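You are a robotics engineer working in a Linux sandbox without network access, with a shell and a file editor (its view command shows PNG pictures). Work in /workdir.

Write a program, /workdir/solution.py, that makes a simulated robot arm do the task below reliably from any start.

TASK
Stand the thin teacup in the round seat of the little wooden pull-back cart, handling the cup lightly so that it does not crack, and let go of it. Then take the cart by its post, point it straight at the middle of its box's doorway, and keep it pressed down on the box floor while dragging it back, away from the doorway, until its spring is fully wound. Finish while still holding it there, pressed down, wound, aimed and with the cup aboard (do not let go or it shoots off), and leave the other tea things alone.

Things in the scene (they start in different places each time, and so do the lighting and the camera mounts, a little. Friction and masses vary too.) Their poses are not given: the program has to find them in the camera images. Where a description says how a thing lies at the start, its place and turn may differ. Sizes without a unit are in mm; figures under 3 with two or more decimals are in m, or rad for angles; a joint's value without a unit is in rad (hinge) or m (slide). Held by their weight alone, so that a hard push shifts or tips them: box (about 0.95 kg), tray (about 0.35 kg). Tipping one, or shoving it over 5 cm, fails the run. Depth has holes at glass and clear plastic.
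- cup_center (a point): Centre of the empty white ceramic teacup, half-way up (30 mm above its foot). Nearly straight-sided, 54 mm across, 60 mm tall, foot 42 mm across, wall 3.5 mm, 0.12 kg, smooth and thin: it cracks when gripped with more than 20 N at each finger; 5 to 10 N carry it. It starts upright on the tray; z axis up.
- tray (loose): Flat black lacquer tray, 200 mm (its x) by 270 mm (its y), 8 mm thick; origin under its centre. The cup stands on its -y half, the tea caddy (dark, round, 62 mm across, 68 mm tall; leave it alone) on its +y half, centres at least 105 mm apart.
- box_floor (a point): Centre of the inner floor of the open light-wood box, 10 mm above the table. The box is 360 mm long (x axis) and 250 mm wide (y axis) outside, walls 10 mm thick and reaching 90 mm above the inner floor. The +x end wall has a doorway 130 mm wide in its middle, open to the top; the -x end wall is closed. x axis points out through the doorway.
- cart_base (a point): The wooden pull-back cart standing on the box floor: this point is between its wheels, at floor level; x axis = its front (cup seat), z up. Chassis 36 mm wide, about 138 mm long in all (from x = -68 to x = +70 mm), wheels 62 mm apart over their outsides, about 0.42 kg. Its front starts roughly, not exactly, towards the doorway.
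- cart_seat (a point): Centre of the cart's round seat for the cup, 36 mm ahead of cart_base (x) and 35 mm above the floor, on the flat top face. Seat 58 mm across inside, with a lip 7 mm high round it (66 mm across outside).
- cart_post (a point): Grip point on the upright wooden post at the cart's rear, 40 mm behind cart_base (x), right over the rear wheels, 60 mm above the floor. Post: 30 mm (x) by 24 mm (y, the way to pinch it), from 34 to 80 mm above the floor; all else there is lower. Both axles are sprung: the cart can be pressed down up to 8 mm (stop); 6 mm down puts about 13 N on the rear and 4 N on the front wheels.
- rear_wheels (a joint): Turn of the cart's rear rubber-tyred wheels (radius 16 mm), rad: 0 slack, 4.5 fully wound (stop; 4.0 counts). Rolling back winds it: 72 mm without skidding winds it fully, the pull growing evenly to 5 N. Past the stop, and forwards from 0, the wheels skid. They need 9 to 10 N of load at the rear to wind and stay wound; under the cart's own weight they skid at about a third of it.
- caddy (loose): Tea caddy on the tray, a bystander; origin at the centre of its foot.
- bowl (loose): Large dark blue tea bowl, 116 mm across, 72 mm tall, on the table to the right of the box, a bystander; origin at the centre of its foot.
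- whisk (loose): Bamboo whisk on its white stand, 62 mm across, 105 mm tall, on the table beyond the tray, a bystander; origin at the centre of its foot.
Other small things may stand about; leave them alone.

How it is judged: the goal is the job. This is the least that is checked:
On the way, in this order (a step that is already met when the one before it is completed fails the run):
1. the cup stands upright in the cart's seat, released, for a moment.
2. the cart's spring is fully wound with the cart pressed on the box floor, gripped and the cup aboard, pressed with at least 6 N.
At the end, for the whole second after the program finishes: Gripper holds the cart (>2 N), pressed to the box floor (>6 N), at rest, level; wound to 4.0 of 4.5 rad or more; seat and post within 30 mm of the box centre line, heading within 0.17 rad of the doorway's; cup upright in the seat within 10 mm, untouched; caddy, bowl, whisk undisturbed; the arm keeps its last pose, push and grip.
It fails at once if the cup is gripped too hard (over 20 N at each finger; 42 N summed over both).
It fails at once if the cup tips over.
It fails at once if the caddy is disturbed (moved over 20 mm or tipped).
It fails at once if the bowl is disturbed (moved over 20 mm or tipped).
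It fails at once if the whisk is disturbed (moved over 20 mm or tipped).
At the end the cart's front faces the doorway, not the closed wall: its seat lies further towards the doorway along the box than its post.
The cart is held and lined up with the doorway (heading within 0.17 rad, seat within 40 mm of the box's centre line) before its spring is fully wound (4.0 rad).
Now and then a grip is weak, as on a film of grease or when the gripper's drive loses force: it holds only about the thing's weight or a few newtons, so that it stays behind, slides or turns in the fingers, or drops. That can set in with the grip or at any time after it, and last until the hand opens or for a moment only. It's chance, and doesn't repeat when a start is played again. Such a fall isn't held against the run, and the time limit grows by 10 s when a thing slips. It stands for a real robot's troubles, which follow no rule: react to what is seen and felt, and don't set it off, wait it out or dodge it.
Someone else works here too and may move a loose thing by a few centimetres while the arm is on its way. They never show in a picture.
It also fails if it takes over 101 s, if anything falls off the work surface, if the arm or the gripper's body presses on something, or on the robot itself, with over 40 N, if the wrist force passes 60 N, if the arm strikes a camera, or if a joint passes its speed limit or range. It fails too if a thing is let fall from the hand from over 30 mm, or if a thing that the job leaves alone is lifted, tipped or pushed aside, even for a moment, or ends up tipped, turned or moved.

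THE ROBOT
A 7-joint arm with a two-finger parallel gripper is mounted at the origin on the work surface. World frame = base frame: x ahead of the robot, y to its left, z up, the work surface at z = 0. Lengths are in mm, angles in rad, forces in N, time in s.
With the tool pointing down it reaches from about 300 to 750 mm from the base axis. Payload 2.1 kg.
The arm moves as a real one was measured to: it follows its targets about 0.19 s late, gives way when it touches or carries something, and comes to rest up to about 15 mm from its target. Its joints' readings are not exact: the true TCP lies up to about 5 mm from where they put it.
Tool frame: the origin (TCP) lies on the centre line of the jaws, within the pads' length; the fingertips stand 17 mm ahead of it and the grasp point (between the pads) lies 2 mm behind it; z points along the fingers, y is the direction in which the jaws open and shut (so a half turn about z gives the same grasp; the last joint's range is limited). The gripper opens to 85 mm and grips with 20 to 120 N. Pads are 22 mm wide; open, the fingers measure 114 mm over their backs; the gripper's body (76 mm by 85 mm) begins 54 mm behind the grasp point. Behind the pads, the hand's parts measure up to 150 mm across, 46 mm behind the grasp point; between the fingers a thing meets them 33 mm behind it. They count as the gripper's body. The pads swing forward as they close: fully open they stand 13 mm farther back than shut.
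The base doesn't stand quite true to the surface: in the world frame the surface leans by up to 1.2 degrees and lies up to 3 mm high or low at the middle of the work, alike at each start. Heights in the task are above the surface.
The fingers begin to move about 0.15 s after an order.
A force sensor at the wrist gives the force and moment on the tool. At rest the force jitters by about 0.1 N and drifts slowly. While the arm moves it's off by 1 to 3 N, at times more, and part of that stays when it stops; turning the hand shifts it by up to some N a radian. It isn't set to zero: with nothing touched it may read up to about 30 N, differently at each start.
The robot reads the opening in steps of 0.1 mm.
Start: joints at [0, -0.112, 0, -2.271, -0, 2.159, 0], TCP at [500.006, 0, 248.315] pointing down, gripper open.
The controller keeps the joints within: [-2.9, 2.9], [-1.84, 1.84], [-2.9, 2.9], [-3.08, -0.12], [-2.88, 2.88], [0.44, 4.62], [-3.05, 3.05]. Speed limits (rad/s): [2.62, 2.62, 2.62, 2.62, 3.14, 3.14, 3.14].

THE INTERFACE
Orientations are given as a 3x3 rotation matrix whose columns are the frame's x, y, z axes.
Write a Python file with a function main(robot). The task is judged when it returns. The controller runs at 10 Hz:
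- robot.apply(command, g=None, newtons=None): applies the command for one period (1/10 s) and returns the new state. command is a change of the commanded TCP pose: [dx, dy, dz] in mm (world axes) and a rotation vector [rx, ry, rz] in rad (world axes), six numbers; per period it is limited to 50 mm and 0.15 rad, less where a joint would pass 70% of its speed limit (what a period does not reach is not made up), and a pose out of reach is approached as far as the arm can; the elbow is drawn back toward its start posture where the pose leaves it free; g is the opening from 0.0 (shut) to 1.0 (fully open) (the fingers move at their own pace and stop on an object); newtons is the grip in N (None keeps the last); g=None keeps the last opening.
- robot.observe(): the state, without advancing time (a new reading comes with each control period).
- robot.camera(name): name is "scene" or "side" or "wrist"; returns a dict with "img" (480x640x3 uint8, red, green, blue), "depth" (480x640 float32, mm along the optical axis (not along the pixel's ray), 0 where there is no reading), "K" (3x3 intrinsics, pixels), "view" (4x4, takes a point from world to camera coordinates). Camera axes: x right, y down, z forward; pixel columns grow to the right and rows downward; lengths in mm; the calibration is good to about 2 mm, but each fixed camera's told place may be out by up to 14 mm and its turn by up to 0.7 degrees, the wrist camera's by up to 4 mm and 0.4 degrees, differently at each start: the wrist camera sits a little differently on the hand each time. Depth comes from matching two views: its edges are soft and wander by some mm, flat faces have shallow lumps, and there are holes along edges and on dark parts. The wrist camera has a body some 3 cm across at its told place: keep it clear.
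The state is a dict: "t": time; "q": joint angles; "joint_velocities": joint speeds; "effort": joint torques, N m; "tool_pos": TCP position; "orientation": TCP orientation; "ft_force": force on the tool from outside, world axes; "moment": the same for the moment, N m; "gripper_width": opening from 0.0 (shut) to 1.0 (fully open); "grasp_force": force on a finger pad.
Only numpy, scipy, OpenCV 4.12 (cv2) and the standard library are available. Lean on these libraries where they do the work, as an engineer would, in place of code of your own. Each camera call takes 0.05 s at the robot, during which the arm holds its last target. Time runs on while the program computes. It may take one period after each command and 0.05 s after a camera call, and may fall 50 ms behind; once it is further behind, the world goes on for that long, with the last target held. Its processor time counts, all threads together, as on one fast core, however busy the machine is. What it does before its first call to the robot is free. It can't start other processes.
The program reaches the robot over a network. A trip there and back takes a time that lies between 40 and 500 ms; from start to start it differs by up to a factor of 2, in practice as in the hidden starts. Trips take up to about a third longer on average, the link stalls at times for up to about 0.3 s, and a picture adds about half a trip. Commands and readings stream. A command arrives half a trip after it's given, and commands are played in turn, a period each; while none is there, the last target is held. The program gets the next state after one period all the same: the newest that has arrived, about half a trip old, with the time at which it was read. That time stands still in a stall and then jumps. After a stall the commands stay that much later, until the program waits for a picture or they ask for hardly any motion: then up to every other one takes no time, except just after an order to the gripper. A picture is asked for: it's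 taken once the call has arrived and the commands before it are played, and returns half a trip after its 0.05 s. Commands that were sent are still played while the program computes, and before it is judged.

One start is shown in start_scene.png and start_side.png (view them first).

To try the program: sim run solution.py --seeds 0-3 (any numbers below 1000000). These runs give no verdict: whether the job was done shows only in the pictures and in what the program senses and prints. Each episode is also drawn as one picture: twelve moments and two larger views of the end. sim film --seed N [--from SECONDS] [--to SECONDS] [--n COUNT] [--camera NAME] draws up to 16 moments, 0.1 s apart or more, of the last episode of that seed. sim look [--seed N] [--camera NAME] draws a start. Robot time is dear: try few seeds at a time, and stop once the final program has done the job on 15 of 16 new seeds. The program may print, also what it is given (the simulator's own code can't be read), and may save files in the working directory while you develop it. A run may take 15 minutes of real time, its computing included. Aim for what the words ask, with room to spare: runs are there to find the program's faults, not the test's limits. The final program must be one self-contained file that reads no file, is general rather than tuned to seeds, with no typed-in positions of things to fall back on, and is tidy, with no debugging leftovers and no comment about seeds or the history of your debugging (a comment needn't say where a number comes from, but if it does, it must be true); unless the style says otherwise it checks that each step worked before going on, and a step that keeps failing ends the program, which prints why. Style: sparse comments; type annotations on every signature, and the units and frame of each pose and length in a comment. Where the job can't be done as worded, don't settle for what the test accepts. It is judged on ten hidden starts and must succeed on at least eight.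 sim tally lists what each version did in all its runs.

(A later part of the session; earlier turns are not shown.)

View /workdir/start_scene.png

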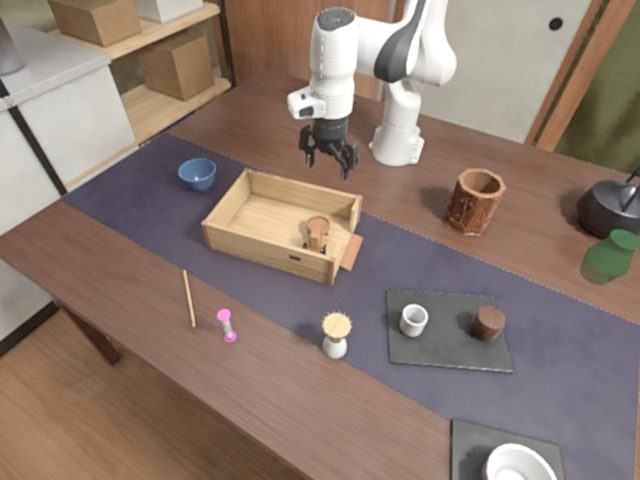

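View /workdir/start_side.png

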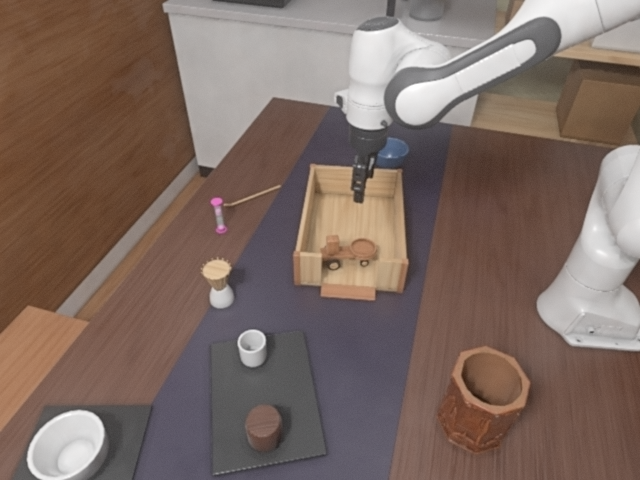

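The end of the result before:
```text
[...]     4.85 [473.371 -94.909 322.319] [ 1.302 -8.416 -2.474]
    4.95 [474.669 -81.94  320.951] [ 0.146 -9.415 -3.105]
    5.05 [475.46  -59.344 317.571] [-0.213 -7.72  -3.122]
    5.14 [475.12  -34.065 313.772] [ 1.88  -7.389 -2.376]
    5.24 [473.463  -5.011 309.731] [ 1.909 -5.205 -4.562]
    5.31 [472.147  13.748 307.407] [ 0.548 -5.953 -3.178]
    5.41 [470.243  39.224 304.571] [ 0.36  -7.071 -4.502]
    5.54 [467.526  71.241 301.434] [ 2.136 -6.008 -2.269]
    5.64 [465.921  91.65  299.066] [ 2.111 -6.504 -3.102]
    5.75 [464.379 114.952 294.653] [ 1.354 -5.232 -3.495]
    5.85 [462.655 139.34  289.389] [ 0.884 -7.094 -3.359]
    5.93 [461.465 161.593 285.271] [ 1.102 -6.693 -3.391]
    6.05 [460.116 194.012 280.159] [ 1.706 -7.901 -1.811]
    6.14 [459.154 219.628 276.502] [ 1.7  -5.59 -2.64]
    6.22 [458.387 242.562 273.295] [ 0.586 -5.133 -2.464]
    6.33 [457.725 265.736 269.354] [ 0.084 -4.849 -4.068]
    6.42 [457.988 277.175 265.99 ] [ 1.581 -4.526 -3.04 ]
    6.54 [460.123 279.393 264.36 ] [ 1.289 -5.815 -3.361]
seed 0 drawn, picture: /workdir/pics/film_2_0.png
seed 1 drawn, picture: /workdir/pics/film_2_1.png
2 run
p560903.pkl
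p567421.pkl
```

```bash
cd /workdir; cat > viz.py <<'E'
import numpy as np,cv2,pickle,glob
def cloud(c):
    v,u=np.mgrid[:480,:640];K=c['K'];d=c['depth']
    P=np.stack([(u-K[0,2])/K[0,0]*d,(v-K[1,2])/K[1,1]*d,d],-1)
    T=np.linalg.inv(c['view']);return P@T[:3,:3].T+T[:3,3]
def hm(c,lo=-10,hi=120):
    z=cloud(c)[...,2];im=cv2.applyColorMap(np.clip((z-lo)/(hi-lo)*255,0,255).astype('u1'),cv2.COLORMAP_TURBO);im[c['depth']==0]=0;return im
if __name__=='__main__':
    D=pickle.load(open(sorted(glob.glob('d/p*'))[0],'rb'));E=pickle.load(open(sorted(glob.glob('d/p*'))[1],'rb'))
    L=[D['scene'],D['side'],D['w0'],D['w1'],E['w0'],E['w1']]
    r=[np.vstack([c['img'][...,::-1],hm(c)]) for c in L]
    cv2.imwrite('m.png',np.vstack([np.hstack(r[:3]),np.hstack(r[3:])]))
E
python3 viz.py
```

View /workdir/m.png

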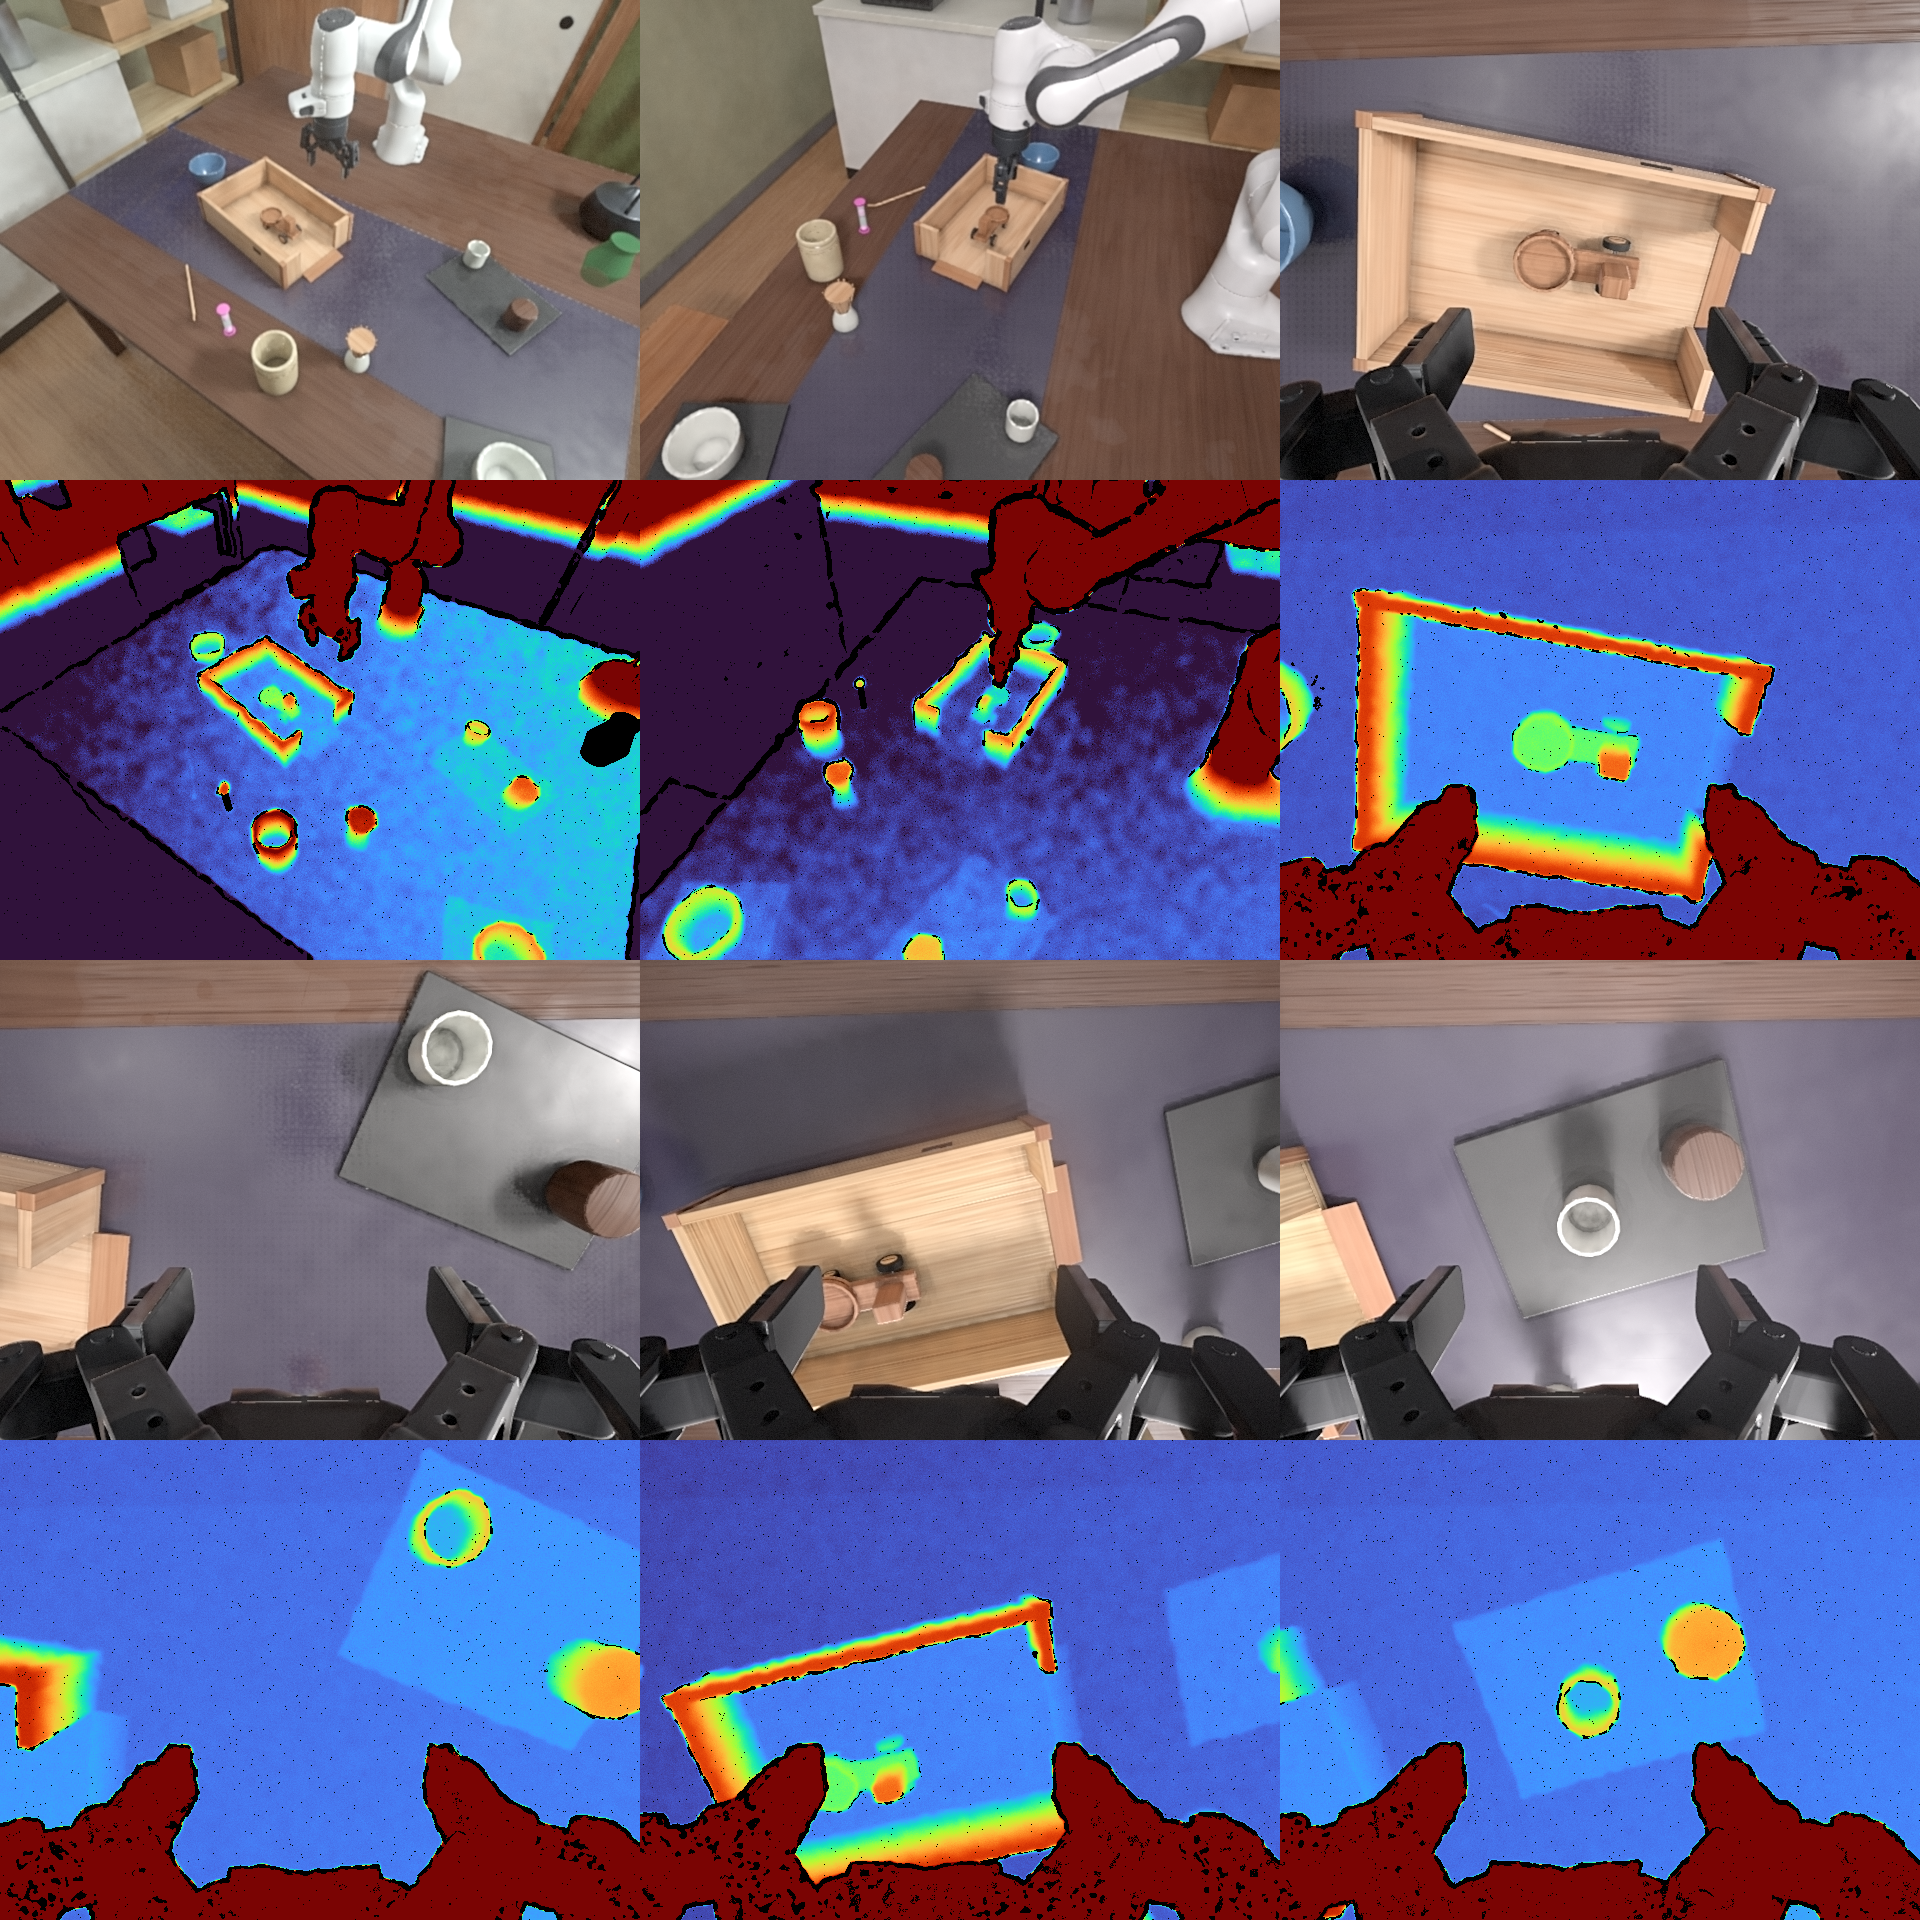

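```bash
cd /workdir; cat > a.py <<'E'
from viz import *
def plot(P,a,b,lim,s=5,col=(255,255,255),im=None):
    if im is None:
        im=np.zeros((640,640,3),'u1')
        for k in range(-200,200,10):
            x=int((k-lim[0])*s);y=int((k-lim[1])*s);c=(110,)*3 if k==0 else (45,)*3
            cv2.line(im,(x,0),(x,639),c);cv2.line(im,(0,y),(639,y),c)
    u=((P[:,a]-lim[0])*s).astype(int);v=((P[:,b]-lim[1])*s).astype(int);k=(u>=0)&(v>=0)&(u<640)&(v<640)
    im[v[k],u[k]]|=np.array(col,'u1');return im
if __name__=='__main__':
  ims=[None]*3;row=[]
  for f,col in zip(sorted(glob.glob('d/p*')),[(0,0,255),(0,255,0)]):
    D=pickle.load(open(f,'rb'))
    for n in('wrist','w0','w1'):
        c=D[n];s=c['s'];T=np.eye(4);T[:3,:3]=s['orientation'];T[:3,3]=s['tool_pos']
        print(np.round(np.linalg.inv(c['view']@T),4)[:3].tolist(),s['orientation'].round(3).tolist())
    P=(cloud(c)[c['depth']>0]-s['tool_pos'])@s['orientation'];P=P[(P[:,2]<40)&(P[:,2]>-35)]
    ims[0]=plot(P,1,0,(-64,-64),col=col,im=ims[0]);ims[1]=plot(P,1,2,(-64,-64),col=col,im=ims[1]);ims[2]=plot(P,0,2,(-64,-64),col=col,im=ims[2])
  W=cloud(c);ctr=W[265,278]/2+W[265,338]/2;P=W[c['depth']>0];P=P[np.hypot(*(P[:,:2]-W[255,308,:2]).T)<50];m=P[P[:,2]>60,:2];m=(m.max(0)+m.min(0))/2;P[:,:2]-=m
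  Q=np.c_[np.hypot(P[:,0],P[:,1]),-P[:,2]]
  row=[plot(P[P[:,2]>25],0,1,(-64,-64)),plot(Q,0,1,(-10,-90),s=7)]
  c=pickle.load(open(sorted(glob.glob('d/p*'))[0],'rb'))['w0'];W=cloud(c);P=W[c['depth']>0];P[:,:2]-=W[268,295,:2];P=P[np.hypot(P[:,0],P[:,1])<85];P[:,2]*=-1
  row.append(plot(P,1,2,(-80,-120),s=4))
  cv2.imwrite('m.png',np.vstack([np.hstack(ims),np.hstack(row)]))
E
python3 a.py
```

View /workdir/m.png

```text
[[0.0001, 0.9613, 0.2753, -69.7422], [-1.0, 0.0005, -0.0011, -4.4687], [-0.0011, -0.2753, 0.9613, -124.635]] [[1.0, -0.0, -0.001], [-0.0, -1.0, 0.0], [-0.001, -0.0, -1.0]]
[[0.0002, 0.9613, 0.2754, -69.6939], [-1.0, 0.0007, -0.0016, -4.6526], [-0.0017, -0.2754, 0.9613, -124.6085]] [[1.0, -0.015, 0.013], [-0.015, -1.0, 0.008], [0.012, -0.008, -1.0]]
[[0.0014, 0.9613, 0.2754, -69.3975], [-1.0, 0.0016, -0.0007, -3.9792], [-0.0011, -0.2754, 0.9613, -124.6381]] [[1.0, 0.0, -0.015], [0.0, -1.0, 0.004], [-0.015, -0.004, -1.0]]
[[0.0002, 0.9613, 0.2754, -69.7344], [-1.0, 0.0005, -0.001, -4.45], [-0.0011, -0.2754, 0.9613, -124.6445]] [[1.0, -0.0, -0.001], [-0.0, -1.0, 0.0], [-0.001, -0.0, -1.0]]
[[0.0003, 0.9613, 0.2754, -69.6833], [-1.0, 0.0008, -0.0019, -4.7165], [-0.002, -0.2754, 0.9613, -124.5887]] [[1.0, -0.015, 0.012], [-0.015, -1.0, 0.008], [0.012, -0.008, -1.0]]
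[[0.0015, 0.9613, 0.2753, -69.379], [-1.0, 0.0017, -0.0006, -3.942], [-0.0011, -0.2753, 0.9613, -124.6213]] [[1.0, 0.0, -0.015], [0.001, -1.0, 0.004], [-0.015, -0.004, -1.0]]
```

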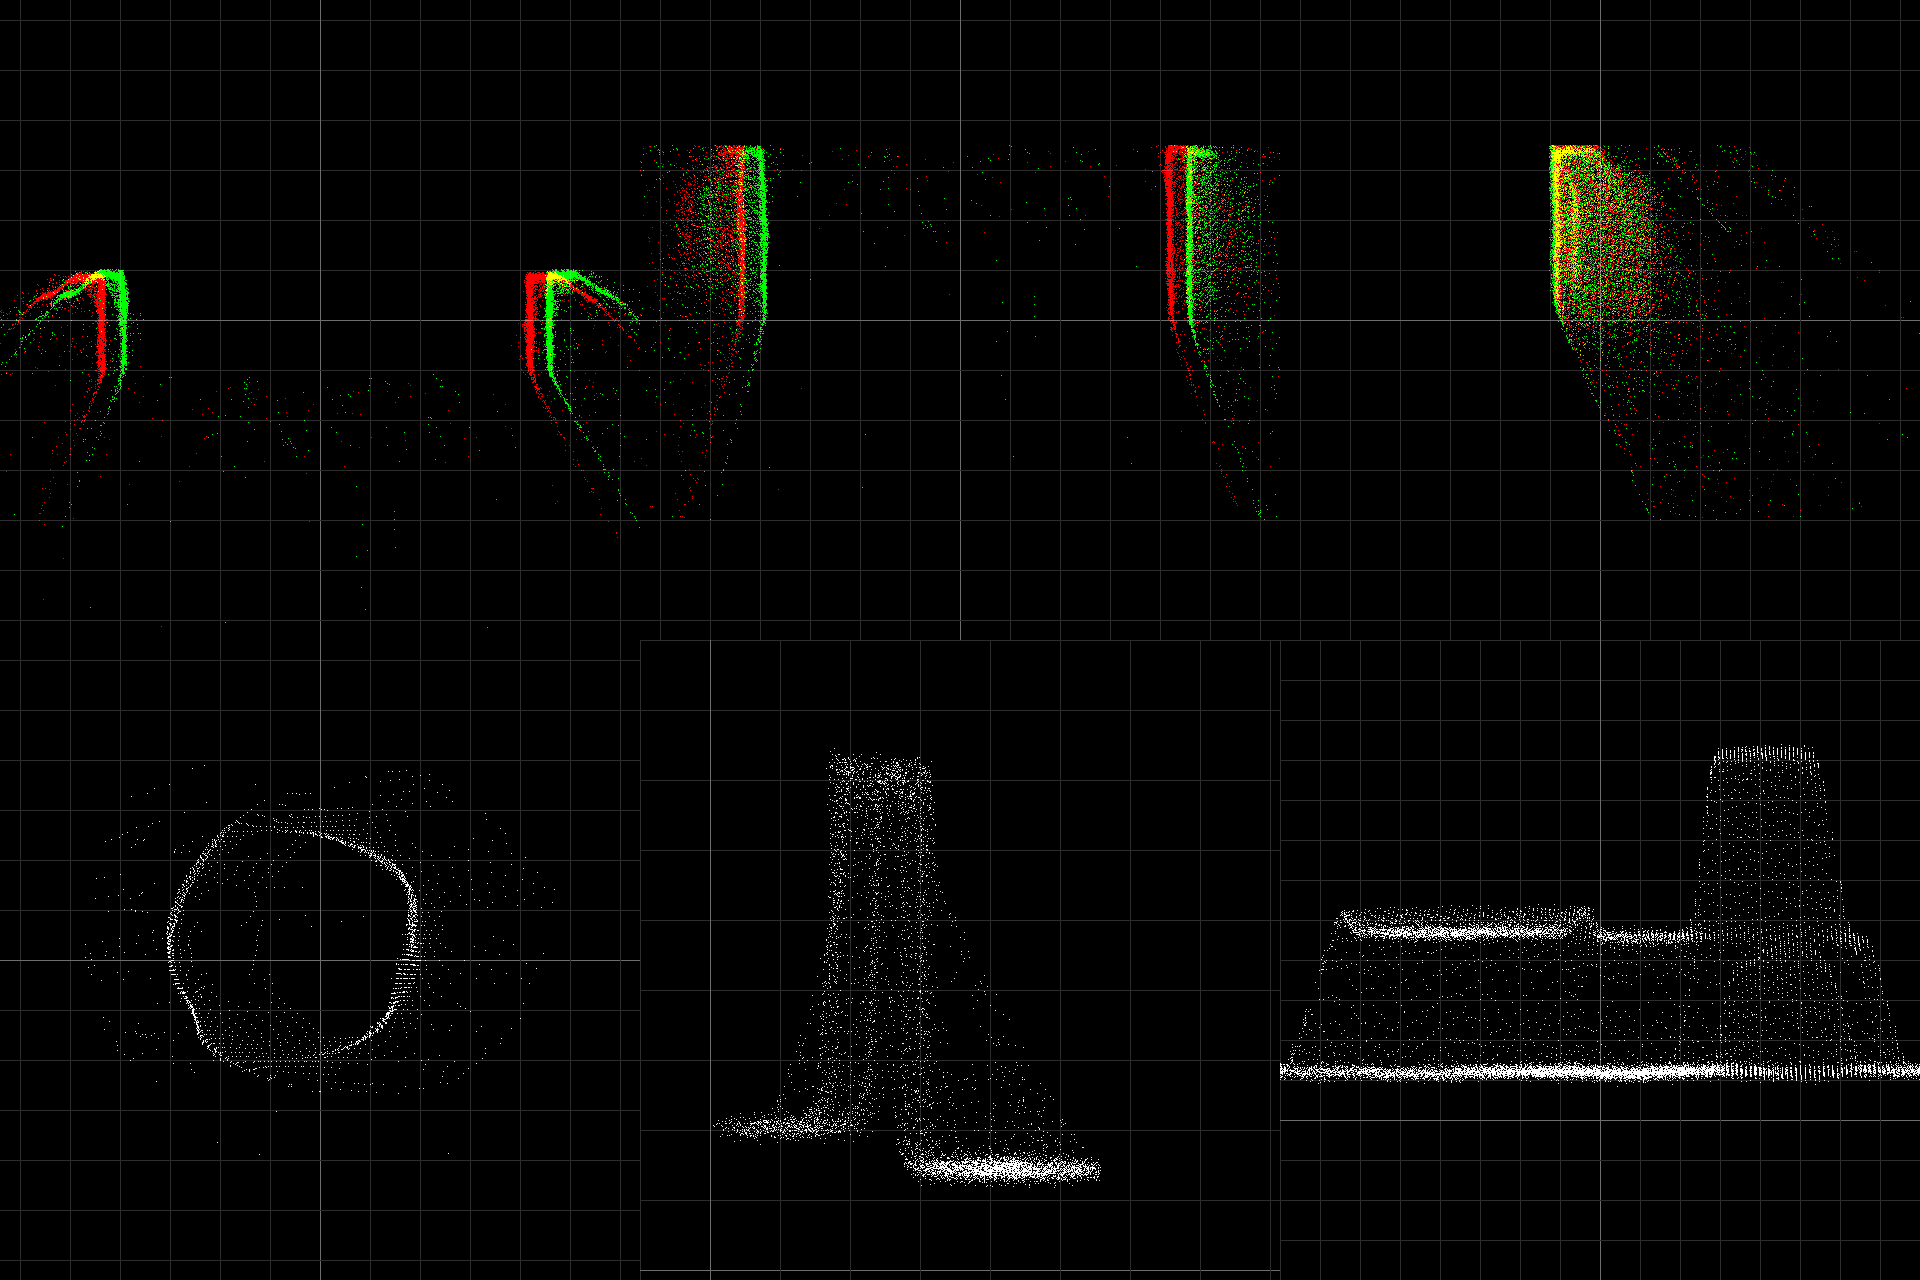

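```bash
cd /workdir; cat > p1.py <<'E'
"""Seat the teacup on the pull-back cart, aim the cart at the doorway and wind it up.

Units are mm, rad, N and s. Frames:
  world: the robot's base frame
  table: the world frame tilted and raised so that the work surface is z = 0
  tool:  origin at the TCP, z along the fingers, y the way the jaws shut
  box:   origin at the centre of the inner floor, x out through the doorway
A yaw is the angle of a frame's x axis about the table's z axis.
"""
from dataclasses import dataclass
from typing import Any, Callable, Optional

import cv2
import numpy as np
from scipy.optimize import least_squares
from scipy.spatial.transform import Rotation

Array = np.ndarray

CUP_HEIGHT = 60.0  # mm
CUP_WIDTH = 54.0  # mm
RIM_RADIUS = 25.2  # mm, to the middle of the cup's wall
TRAY_HEIGHT = 8.0  # mm above the table
FLOOR_HEIGHT = 10.0  # mm, box floor above the table
WALL_HEIGHT = 90.0  # mm above the box floor
WALL_X, WALL_Y = 175.0, 120.0  # mm, box frame, middles of the walls
DOOR_Y = 65.0  # mm, box frame, half the doorway
POST_TOP = 80.0  # mm above the box floor
SEAT_HEIGHT = 35.0  # mm above the box floor
POST_TO_SEAT = 76.0  # mm along the cart
LIP_RADIUS = 31.0  # mm, to the middle of the seat's lip
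FULL_WIND = 72.0  # mm of rolling back
JAW_SPAN = 85.0  # mm


class Failure(Exception):
    """A step did not work."""


def wrap(angle: float) -> float:
    return (angle + np.pi) % (2 * np.pi) - np.pi


def along(yaw: float) -> Array:
    return np.array([np.cos(yaw), np.sin(yaw)])


def turn2(yaw: float) -> Array:
    return np.column_stack([along(yaw), along(yaw + np.pi / 2)])


def bearing(xy: Array) -> float:
    return float(np.arctan2(xy[1], xy[0]))


def at(xy: Array, z: float) -> Array:
    return np.array([xy[0], xy[1], z])


def pointing_down(yaw: float) -> Array:
    return Rotation.from_euler("z", yaw).as_matrix() @ np.diag([1.0, -1.0, -1.0])


# ---------------------------------------------------------------- perception


@dataclass
class Cloud:
    points: Array  # N x 3, mm, table frame unless said otherwise
    pale: Array  # N flags: bright and colourless
    flat: Array  # N flags: on a face that looks up
    solid: Array  # N flags: not on the smear along a depth edge


@dataclass
class Box:
    centre: Array  # xy, mm, table frame
    yaw: float  # rad, table frame
    floor: float  # z, mm, table frame

    def local(self, xy: Array) -> Array:
        """xy in mm, from the table frame to the box frame."""
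        return (xy - self.centre) @ turn2(self.yaw)

    def place(self, x: float, y: float) -> Array:
        """xy in mm, from the box frame to the table frame."""
        return self.centre + turn2(self.yaw) @ [x, y]


@dataclass
class Cart:
    post: Array  # xy, mm, table frame
    seat: Array  # xy, mm, table frame
    floor: float  # z of the box floor under it, mm, table frame

    @property
    def yaw(self) -> float:
        return bearing(self.seat - self.post)


def make_cloud(shot: dict, pose: Array) -> Cloud:
    """pose: 4 x 4, mm, the camera in the frame that the cloud is wanted in."""
    depth, k = shot["depth"], shot["K"]
    rows, cols = np.indices(depth.shape, dtype=np.float32)
    rays = pose[:3].copy()
    rays[:, :3] = pose[:3, :3] @ np.linalg.inv(k)
    xyz = cv2.transform(cv2.merge([cols * depth, rows * depth, depth]), rays)
    valid = depth > 0
    window = np.ones((5, 5), np.uint8)
    width = 4 * depth / np.float32(k[0, 0])  # mm that the window spans

    def spread(values: Array) -> Array:
        return (cv2.dilate(np.where(valid, values, np.float32(-1e4)), window)
                - cv2.erode(np.where(valid, values, np.float32(1e4)), window))

    hsv = cv2.cvtColor(shot["img"], cv2.COLOR_RGB2HSV)
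    pale = (hsv[..., 1] < 50) & (hsv[..., 2] > 95)
    flat = spread(xyz[..., 2]) < width + 1.5
    solid = spread(depth) < 5 * width
    keep = np.flatnonzero(valid)
    return Cloud(xyz.reshape(-1, 3).take(keep, axis=0), *(f.take(keep) for f in (pale, flat, solid)))


def fit_table(points: Array) -> Array:
    """Pose (4 x 4, mm) of the work surface in the frame of the points, which is nearly level with it."""
    p = points[::15].astype(float)
    p = p[(np.abs(p[:, 2]) < 40) & (np.hypot(p[:, 0], p[:, 1]) < 950)]
    if len(p) < 500:
        raise Failure("the work surface is not in view")
    basis = np.column_stack([p[:, :2], np.ones(len(p))])
    picks = np.random.default_rng(0).integers(len(p), size=(120, 3))
    planes = (np.linalg.pinv(basis[picks]) @ p[picks, 2:])[..., 0]
    above = p[::4, 2:] - basis[::4] @ planes.T
    plane = planes[np.argmax((np.abs(above) < 2).sum(0) - 2 * (above < -6).sum(0))]
    for _ in range(4):
        near = np.abs(p[:, 2] - basis @ plane) < 3.5
        plane = np.linalg.lstsq(basis[near], p[near, 2], rcond=None)[0]
    pose = np.eye(4)
    pose[:3, :3] = Rotation.from_rotvec([plane[1], -plane[0], 0]).as_matrix()
    pose[2, 3] = plane[2]
    return pose


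def camera_shift(cloud: Cloud) -> Array:
    """Error of the wrist camera's told place (mm, tool frame), from the open pads in a tool-frame cloud."""
    p = cloud.points[cloud.solid]
    p = p[(p[:, 2] > -28) & (p[:, 2] < -6) & (np.abs(np.abs(p[:, 1]) - 45) < 12) & (np.abs(p[:, 0]) < 18)]
    faces, edges = [], []
    for side in (-1, 1):
        pad = p[p[:, 1] * side > 0]
        inner = pad[np.abs(pad[:, 0] - 2) < 4, 1] * side
        if len(inner) < 30:
            return np.zeros(3)
        face = np.percentile(inner, 35)
        edge = pad[np.abs(pad[:, 1] * side - face - 3.5) < 2, 0]
        if len(edge) < 30:
            return np.zeros(3)
        faces.append(face * side)
        edges.append(np.median(edge))
    return np.clip([np.mean(edges) + 11, np.mean(faces), 0], -5, 5)


def within(points: Array, centre: Array, reach: float) -> Array:
    return (points[:, 0] - centre[0]) ** 2 + (points[:, 1] - centre[1]) ** 2 < reach ** 2


def layer(cloud: Cloud, flags: Array, low: float, high: float) -> Array:
    """The flagged points with z between low and high (mm, the cloud's frame)."""
    z = cloud.points[:, 2]
    return cloud.points[flags & (z > low) & (z < high)].astype(float)


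def thin(points: Array, count: int) -> Array:
    return points[::max(1, len(points) // count)]


def raster(points: Array, centre: Array, reach: float, cell: float) -> Array:
    """Occupancy from above; entry [i, j] lies at centre - reach + cell * (i, j), in mm."""
    size = int(2 * reach / cell) + 1
    index = np.rint((points[:, :2] - centre + reach) / cell).astype(int)
    index = index[((index >= 0) & (index < size)).all(1)]
    grid = np.zeros((size, size), np.float32)
    grid[index[:, 0], index[:, 1]] = 1
    return grid


def support_height(cloud: Cloud, centre: Array, reach: float, expected: float) -> float:
    """z of the level face round centre; all in mm, table frame."""
    p = layer(cloud, cloud.flat, expected - 15, expected + 15)
    p = p[within(p, centre, reach) & ~within(p, centre, 30)]
    return float(np.median(p[:, 2])) if len(p) > 100 else expected


def fit_ring(points: Array, guess: Array, radius: float) -> tuple[Array, float]:
    """Centre (xy, mm, the points' frame) of a ring of known radius, and the share of it that is seen."""
    centre = np.array(guess[:2], float)
    xy = thin(points[within(points, centre, radius + 20), :2], 2000)
    for band in (12, 9, 6, 5, 4, 4, 4):
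        offset = xy - centre
        distance = np.linalg.norm(offset, axis=1)
        on = np.abs(distance - radius) < band
        if on.sum() < 15:
            return centre, 0.0
        sector = np.floor(np.arctan2(offset[on, 1], offset[on, 0]) * 12 / np.pi).astype(int) % 24
        count = np.bincount(sector, minlength=24)
        weight = 1 / np.sqrt(count[sector] + 5)
        centre += np.linalg.lstsq(offset[on] * (weight / distance[on])[:, None],
                                  (distance[on] - radius) * weight, rcond=0.1)[0]
    return centre, float(np.mean(count >= 2))


def find_cup(cloud: Cloud, near: Array, reach: float, foot: float) -> Optional[Array]:
    """Axis of the upright cup whose foot is at about z = foot; xy, mm, table frame."""
    cell, span = 3.0, reach + 60
    rim = layer(cloud, cloud.pale, foot + CUP_HEIGHT - 20, foot + CUP_HEIGHT + 10)
    taller = layer(cloud, cloud.solid, foot + CUP_HEIGHT + 16, foot + CUP_HEIGHT + 45)
    distance = cell * np.hypot(*np.mgrid[-15:16, -15:16])
    ring, moat = np.abs(distance - RIM_RADIUS) < 4, (distance < 12) | (np.abs(distance - 41) < 4)
    disc = distance < 28
    score = (cv2.filter2D(raster(rim, near, span, cell), -1, ring / ring.sum() - moat / moat.sum())
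             - cv2.filter2D(raster(taller, near, span, cell), -1, 2 * disc / disc.sum()))
    if score.max() < 0.2:
        return None
    guess = near - span + cell * np.array(np.unravel_index(score.argmax(), score.shape))
    rim = rim[within(rim, guess, 36)]
    centre, seen = fit_ring(rim[rim[:, 2] > np.percentile(rim[:, 2], 90) - 9], guess, RIM_RADIUS)
    return centre if seen >= 0.5 else None


def wall_distance(xy: Array) -> Array:
    """How far points (mm, box frame) lie outside the middle of the walls."""
    return np.maximum(np.abs(xy[..., 0]) - WALL_X, np.abs(xy[..., 1]) - WALL_Y)


def find_box(cloud: Cloud, near: Array, reach: float) -> Optional[Box]:
    """Match the walls' outline within reach of near (xy, mm, table frame)."""
    cell, span = 8.0, reach + 240
    tops = layer(cloud, ~cloud.pale, FLOOR_HEIGHT + 60, FLOOR_HEIGHT + WALL_HEIGHT + 12)
    grid = raster(tops, near, span, cell)
    offsets = cell * np.moveaxis(np.mgrid[-30:31, -30:31], 0, -1)
    best, box = 0.4, None
    for yaw in np.arange(-np.pi, np.pi, np.pi / 45):
        xy = offsets @ turn2(yaw)
        distance = np.abs(wall_distance(xy))
        door = (xy[..., 0] > 0) & (np.abs(xy[..., 1]) < DOOR_Y)
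        wall = (distance < 7) & ~door
        kernel = (wall - 1.0 * (door & (distance < 7)) - 0.3 * (np.abs(distance - 28) < 7)) / wall.sum()
        score = cv2.filter2D(grid, -1, kernel, borderType=cv2.BORDER_CONSTANT)
        if score.max() > best:
            best = score.max()
            centre = near - span + cell * np.array(np.unravel_index(score.argmax(), score.shape))
            box = Box(centre, yaw, FLOOR_HEIGHT)
    return refine_box(cloud, box) if box else None


def refine_box(cloud: Cloud, box: Box) -> Box:
    """Fit the box to such walls as are in view; what they leave open keeps its former value."""
    floor = support_height(cloud, box.centre, 110, box.floor)
    tops = thin(layer(cloud, cloud.flat, floor + WALL_HEIGHT - 5, floor + WALL_HEIGHT + 6), 700)
    faces = thin(layer(cloud, cloud.solid & ~cloud.flat & ~cloud.pale, floor + 10, floor + 80), 700)
    xy = np.vstack([tops, faces])[:, :2]
    half = np.r_[np.zeros(len(tops)), np.full(len(faces), 5.0)]  # mm from the wall's middle
    prior = pose = np.r_[box.centre, box.yaw]

    def misfit(trial: Array, use: Array) -> Array:
        distance = wall_distance((xy[use] - trial[:2]) @ turn2(trial[2]))
        return np.r_[distance - np.sign(distance) * half[use], (trial - prior) * [0.5, 0.5, 50]]

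    for band in (22, 10):
        use = np.abs(wall_distance((xy - pose[:2]) @ turn2(pose[2]))) < band
        if use.sum() > 100:
            pose = least_squares(misfit, pose, args=(use,), loss="soft_l1", f_scale=3,
                                 x_scale=[1, 1, 0.01], max_nfev=12).x
    return Box(pose[:2], wrap(pose[2]), floor)


def find_post(cloud: Cloud, near: Array, reach: float, top: float, slack: float = 5.0) -> Optional[Array]:
    """Middle of the post's top face, sought within slack of z = top; xyz, mm, table frame."""
    cell, span = 2.0, reach + 20
    p = layer(cloud, cloud.flat, top - slack, top + slack)
    p = p[within(p, near, span - cell)]
    grid = cv2.morphologyEx(raster(p, near, span, cell).astype(np.uint8), cv2.MORPH_CLOSE, np.ones((3, 3)))
    count, labels = cv2.connectedComponents(cv2.morphologyEx(grid, cv2.MORPH_OPEN, np.ones((5, 5))))
    index = np.rint((p[:, :2] - near + span) / cell).astype(int)
    best, post = 18.0, None
    for label in range(1, count):
        face = p[labels[index[:, 0], index[:, 1]] == label]
        if len(face) < 40:
            continue
        middle, sides, _ = cv2.minAreaRect(face[:, :2].astype(np.float32))
        error = abs(min(sides) - 22) + abs(max(sides) - 28)
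        if error < best:
            best, post = error, at((middle + face[:, :2].mean(0)) / 2, np.median(face[:, 2]))
    return post


def find_seat(cloud: Cloud, guess: Array, floor: float) -> Optional[Array]:
    """Centre of the empty seat's lip; xy, mm, table frame."""
    deck = layer(cloud, cloud.solid, floor + SEAT_HEIGHT - 5, floor + SEAT_HEIGHT + 12)
    inside = deck[within(deck, guess, 22), 2]
    if len(inside) < 50:
        return None
    centre, seen = fit_ring(deck[deck[:, 2] > np.median(inside) + 3], guess, LIP_RADIUS)
    return centre if seen >= 0.5 else None


def find_cart(cloud: Cloud, near: Array, reach: float, floor: float, laden: bool) -> Optional[Cart]:
    """The cart with its post within reach of near (mm, table frame); if laden, the cup marks the seat."""
    floor = support_height(cloud, near, 100, floor)
    post = find_post(cloud, near, reach, floor + POST_TOP)
    if post is None:
        return None
    if laden:
        seat = find_cup(cloud, post[:2], POST_TO_SEAT, floor + SEAT_HEIGHT)
    else:
        deck = thin(layer(cloud, cloud.flat, floor + SEAT_HEIGHT - 5, floor + SEAT_HEIGHT + 10), 1500)
        spots = [post[:2] + POST_TO_SEAT * along(yaw) for yaw in np.arange(0, 2 * np.pi, 0.05)]
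        seat = find_seat(cloud, max(spots, key=lambda spot: within(deck, spot, 33).sum()), floor)
    if seat is None or abs(np.linalg.norm(seat - post[:2]) - POST_TO_SEAT) > 9:
        return None
    return Cart(post[:2], seat, floor)
E
cat > t.py <<'E'
from p1 import *
import pickle,glob,time
np.set_printoptions(precision=2,suppress=True)
for f in sorted(glob.glob('d/p*')):
    D=pickle.load(open(f,'rb'))
    for n in('scene','side','wrist','w0','w1'):
        c=D[n];t=time.process_time();P=np.linalg.inv(c['view']);cl=make_cloud(c,P);t1=time.process_time()-t;T=fit_table(cl.points);cl=make_cloud(c,np.linalg.inv(T)@P)
        b=find_box(cl,np.array([500,0.]),300)
        print(n,T[2]*[57,57,1,1],b,find_cup(cl,np.array([400,0.]),600,8),b and find_cart(cl,b.centre,190,b.floor,False),round(t1,3),round(time.process_time()-t,3))
        if n[0]=='w':
            s=c['s'];T=np.eye(4);T[:3,:3]=s['orientation'];T[:3,3]=s['tool_pos'];print('  shift',camera_shift(make_cloud(c,np.linalg.inv(T)@P)))
E
python3 t.py
```

```text
scene [-0.57  1.2   1.   13.37] Box(centre=array([ 535.58, -136.19]), yaw=np.float64(1.3454912239820116), floor=8.691768646240234) [350.   392.87] None 0.036 0.361
side [-0.71  1.1   1.   -1.01] Box(centre=array([ 543.74, -125.93]), yaw=np.float64(1.377309701770618), floor=9.964765548706055) [356.63 394.97] None 0.011 0.402
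wrist [0.17 0.2  1.   2.8 ] Box(centre=array([ 553.82, -138.73]), yaw=np.float64(-1.7693092677891924), floor=8.851609706878662) None Cart(post=array([562.37, -73.74]), seat=array([ 550.8, -149.4]), floor=8.858876705169678) 0.007 0.472
  shift [ 2.27 -1.38  0.  ]
w0 [0.16 0.15 1.   1.83] Box(centre=array([ 551.54, -138.07]), yaw=np.float64(1.372295087903586), floor=8.87986946105957) None Cart(post=array([559.35, -76.34]), seat=array([ 549.09, -151.01]), floor=8.879575252532959) 0.007 0.505
  shift [ 2.19 -1.7   0.  ]
w1 [0.43 0.26 1.   2.97] None [365.19 386.18] None 0.008 0.483
  shift [ 2.51 -0.85  0.  ]
scene [ -0.03   1.12   1.   -14.97] Box(centre=array([ 602.54, -159.19]), yaw=np.float64(1.7732574621360042), floor=9.3533034324646) [504.46 275.85] None 0.011 0.289
side [-0.4   0.62  1.    1.82] Box(centre=array([ 597.26, -157.73]), yaw=np.float64(1.756852274829308), floor=8.989744186401367) [497.53 276.43] None 0.008 0.389
wrist [0.2  0.43 1.   2.02] None None None 0.009 0.482
  shift [1.67 2.68 0.  ]
w0 [0.24 0.37 1.   1.1 ] Box(centre=array([ 602.49, -160.85]), yaw=np.float64(1.792939086169576), floor=8.59335470199585) None Cart(post=array([ 629.56, -165.86]), seat=array([ 649.51, -243.  ]), floor=8.619725227355957) 0.008 0.509
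  shift [1.67 2.35 0.  ]
w1 [0.45 0.51 1.   1.15] None [508.52 273.41] None 0.008 0.476
  shift [1.98 3.35 0.  ]
```

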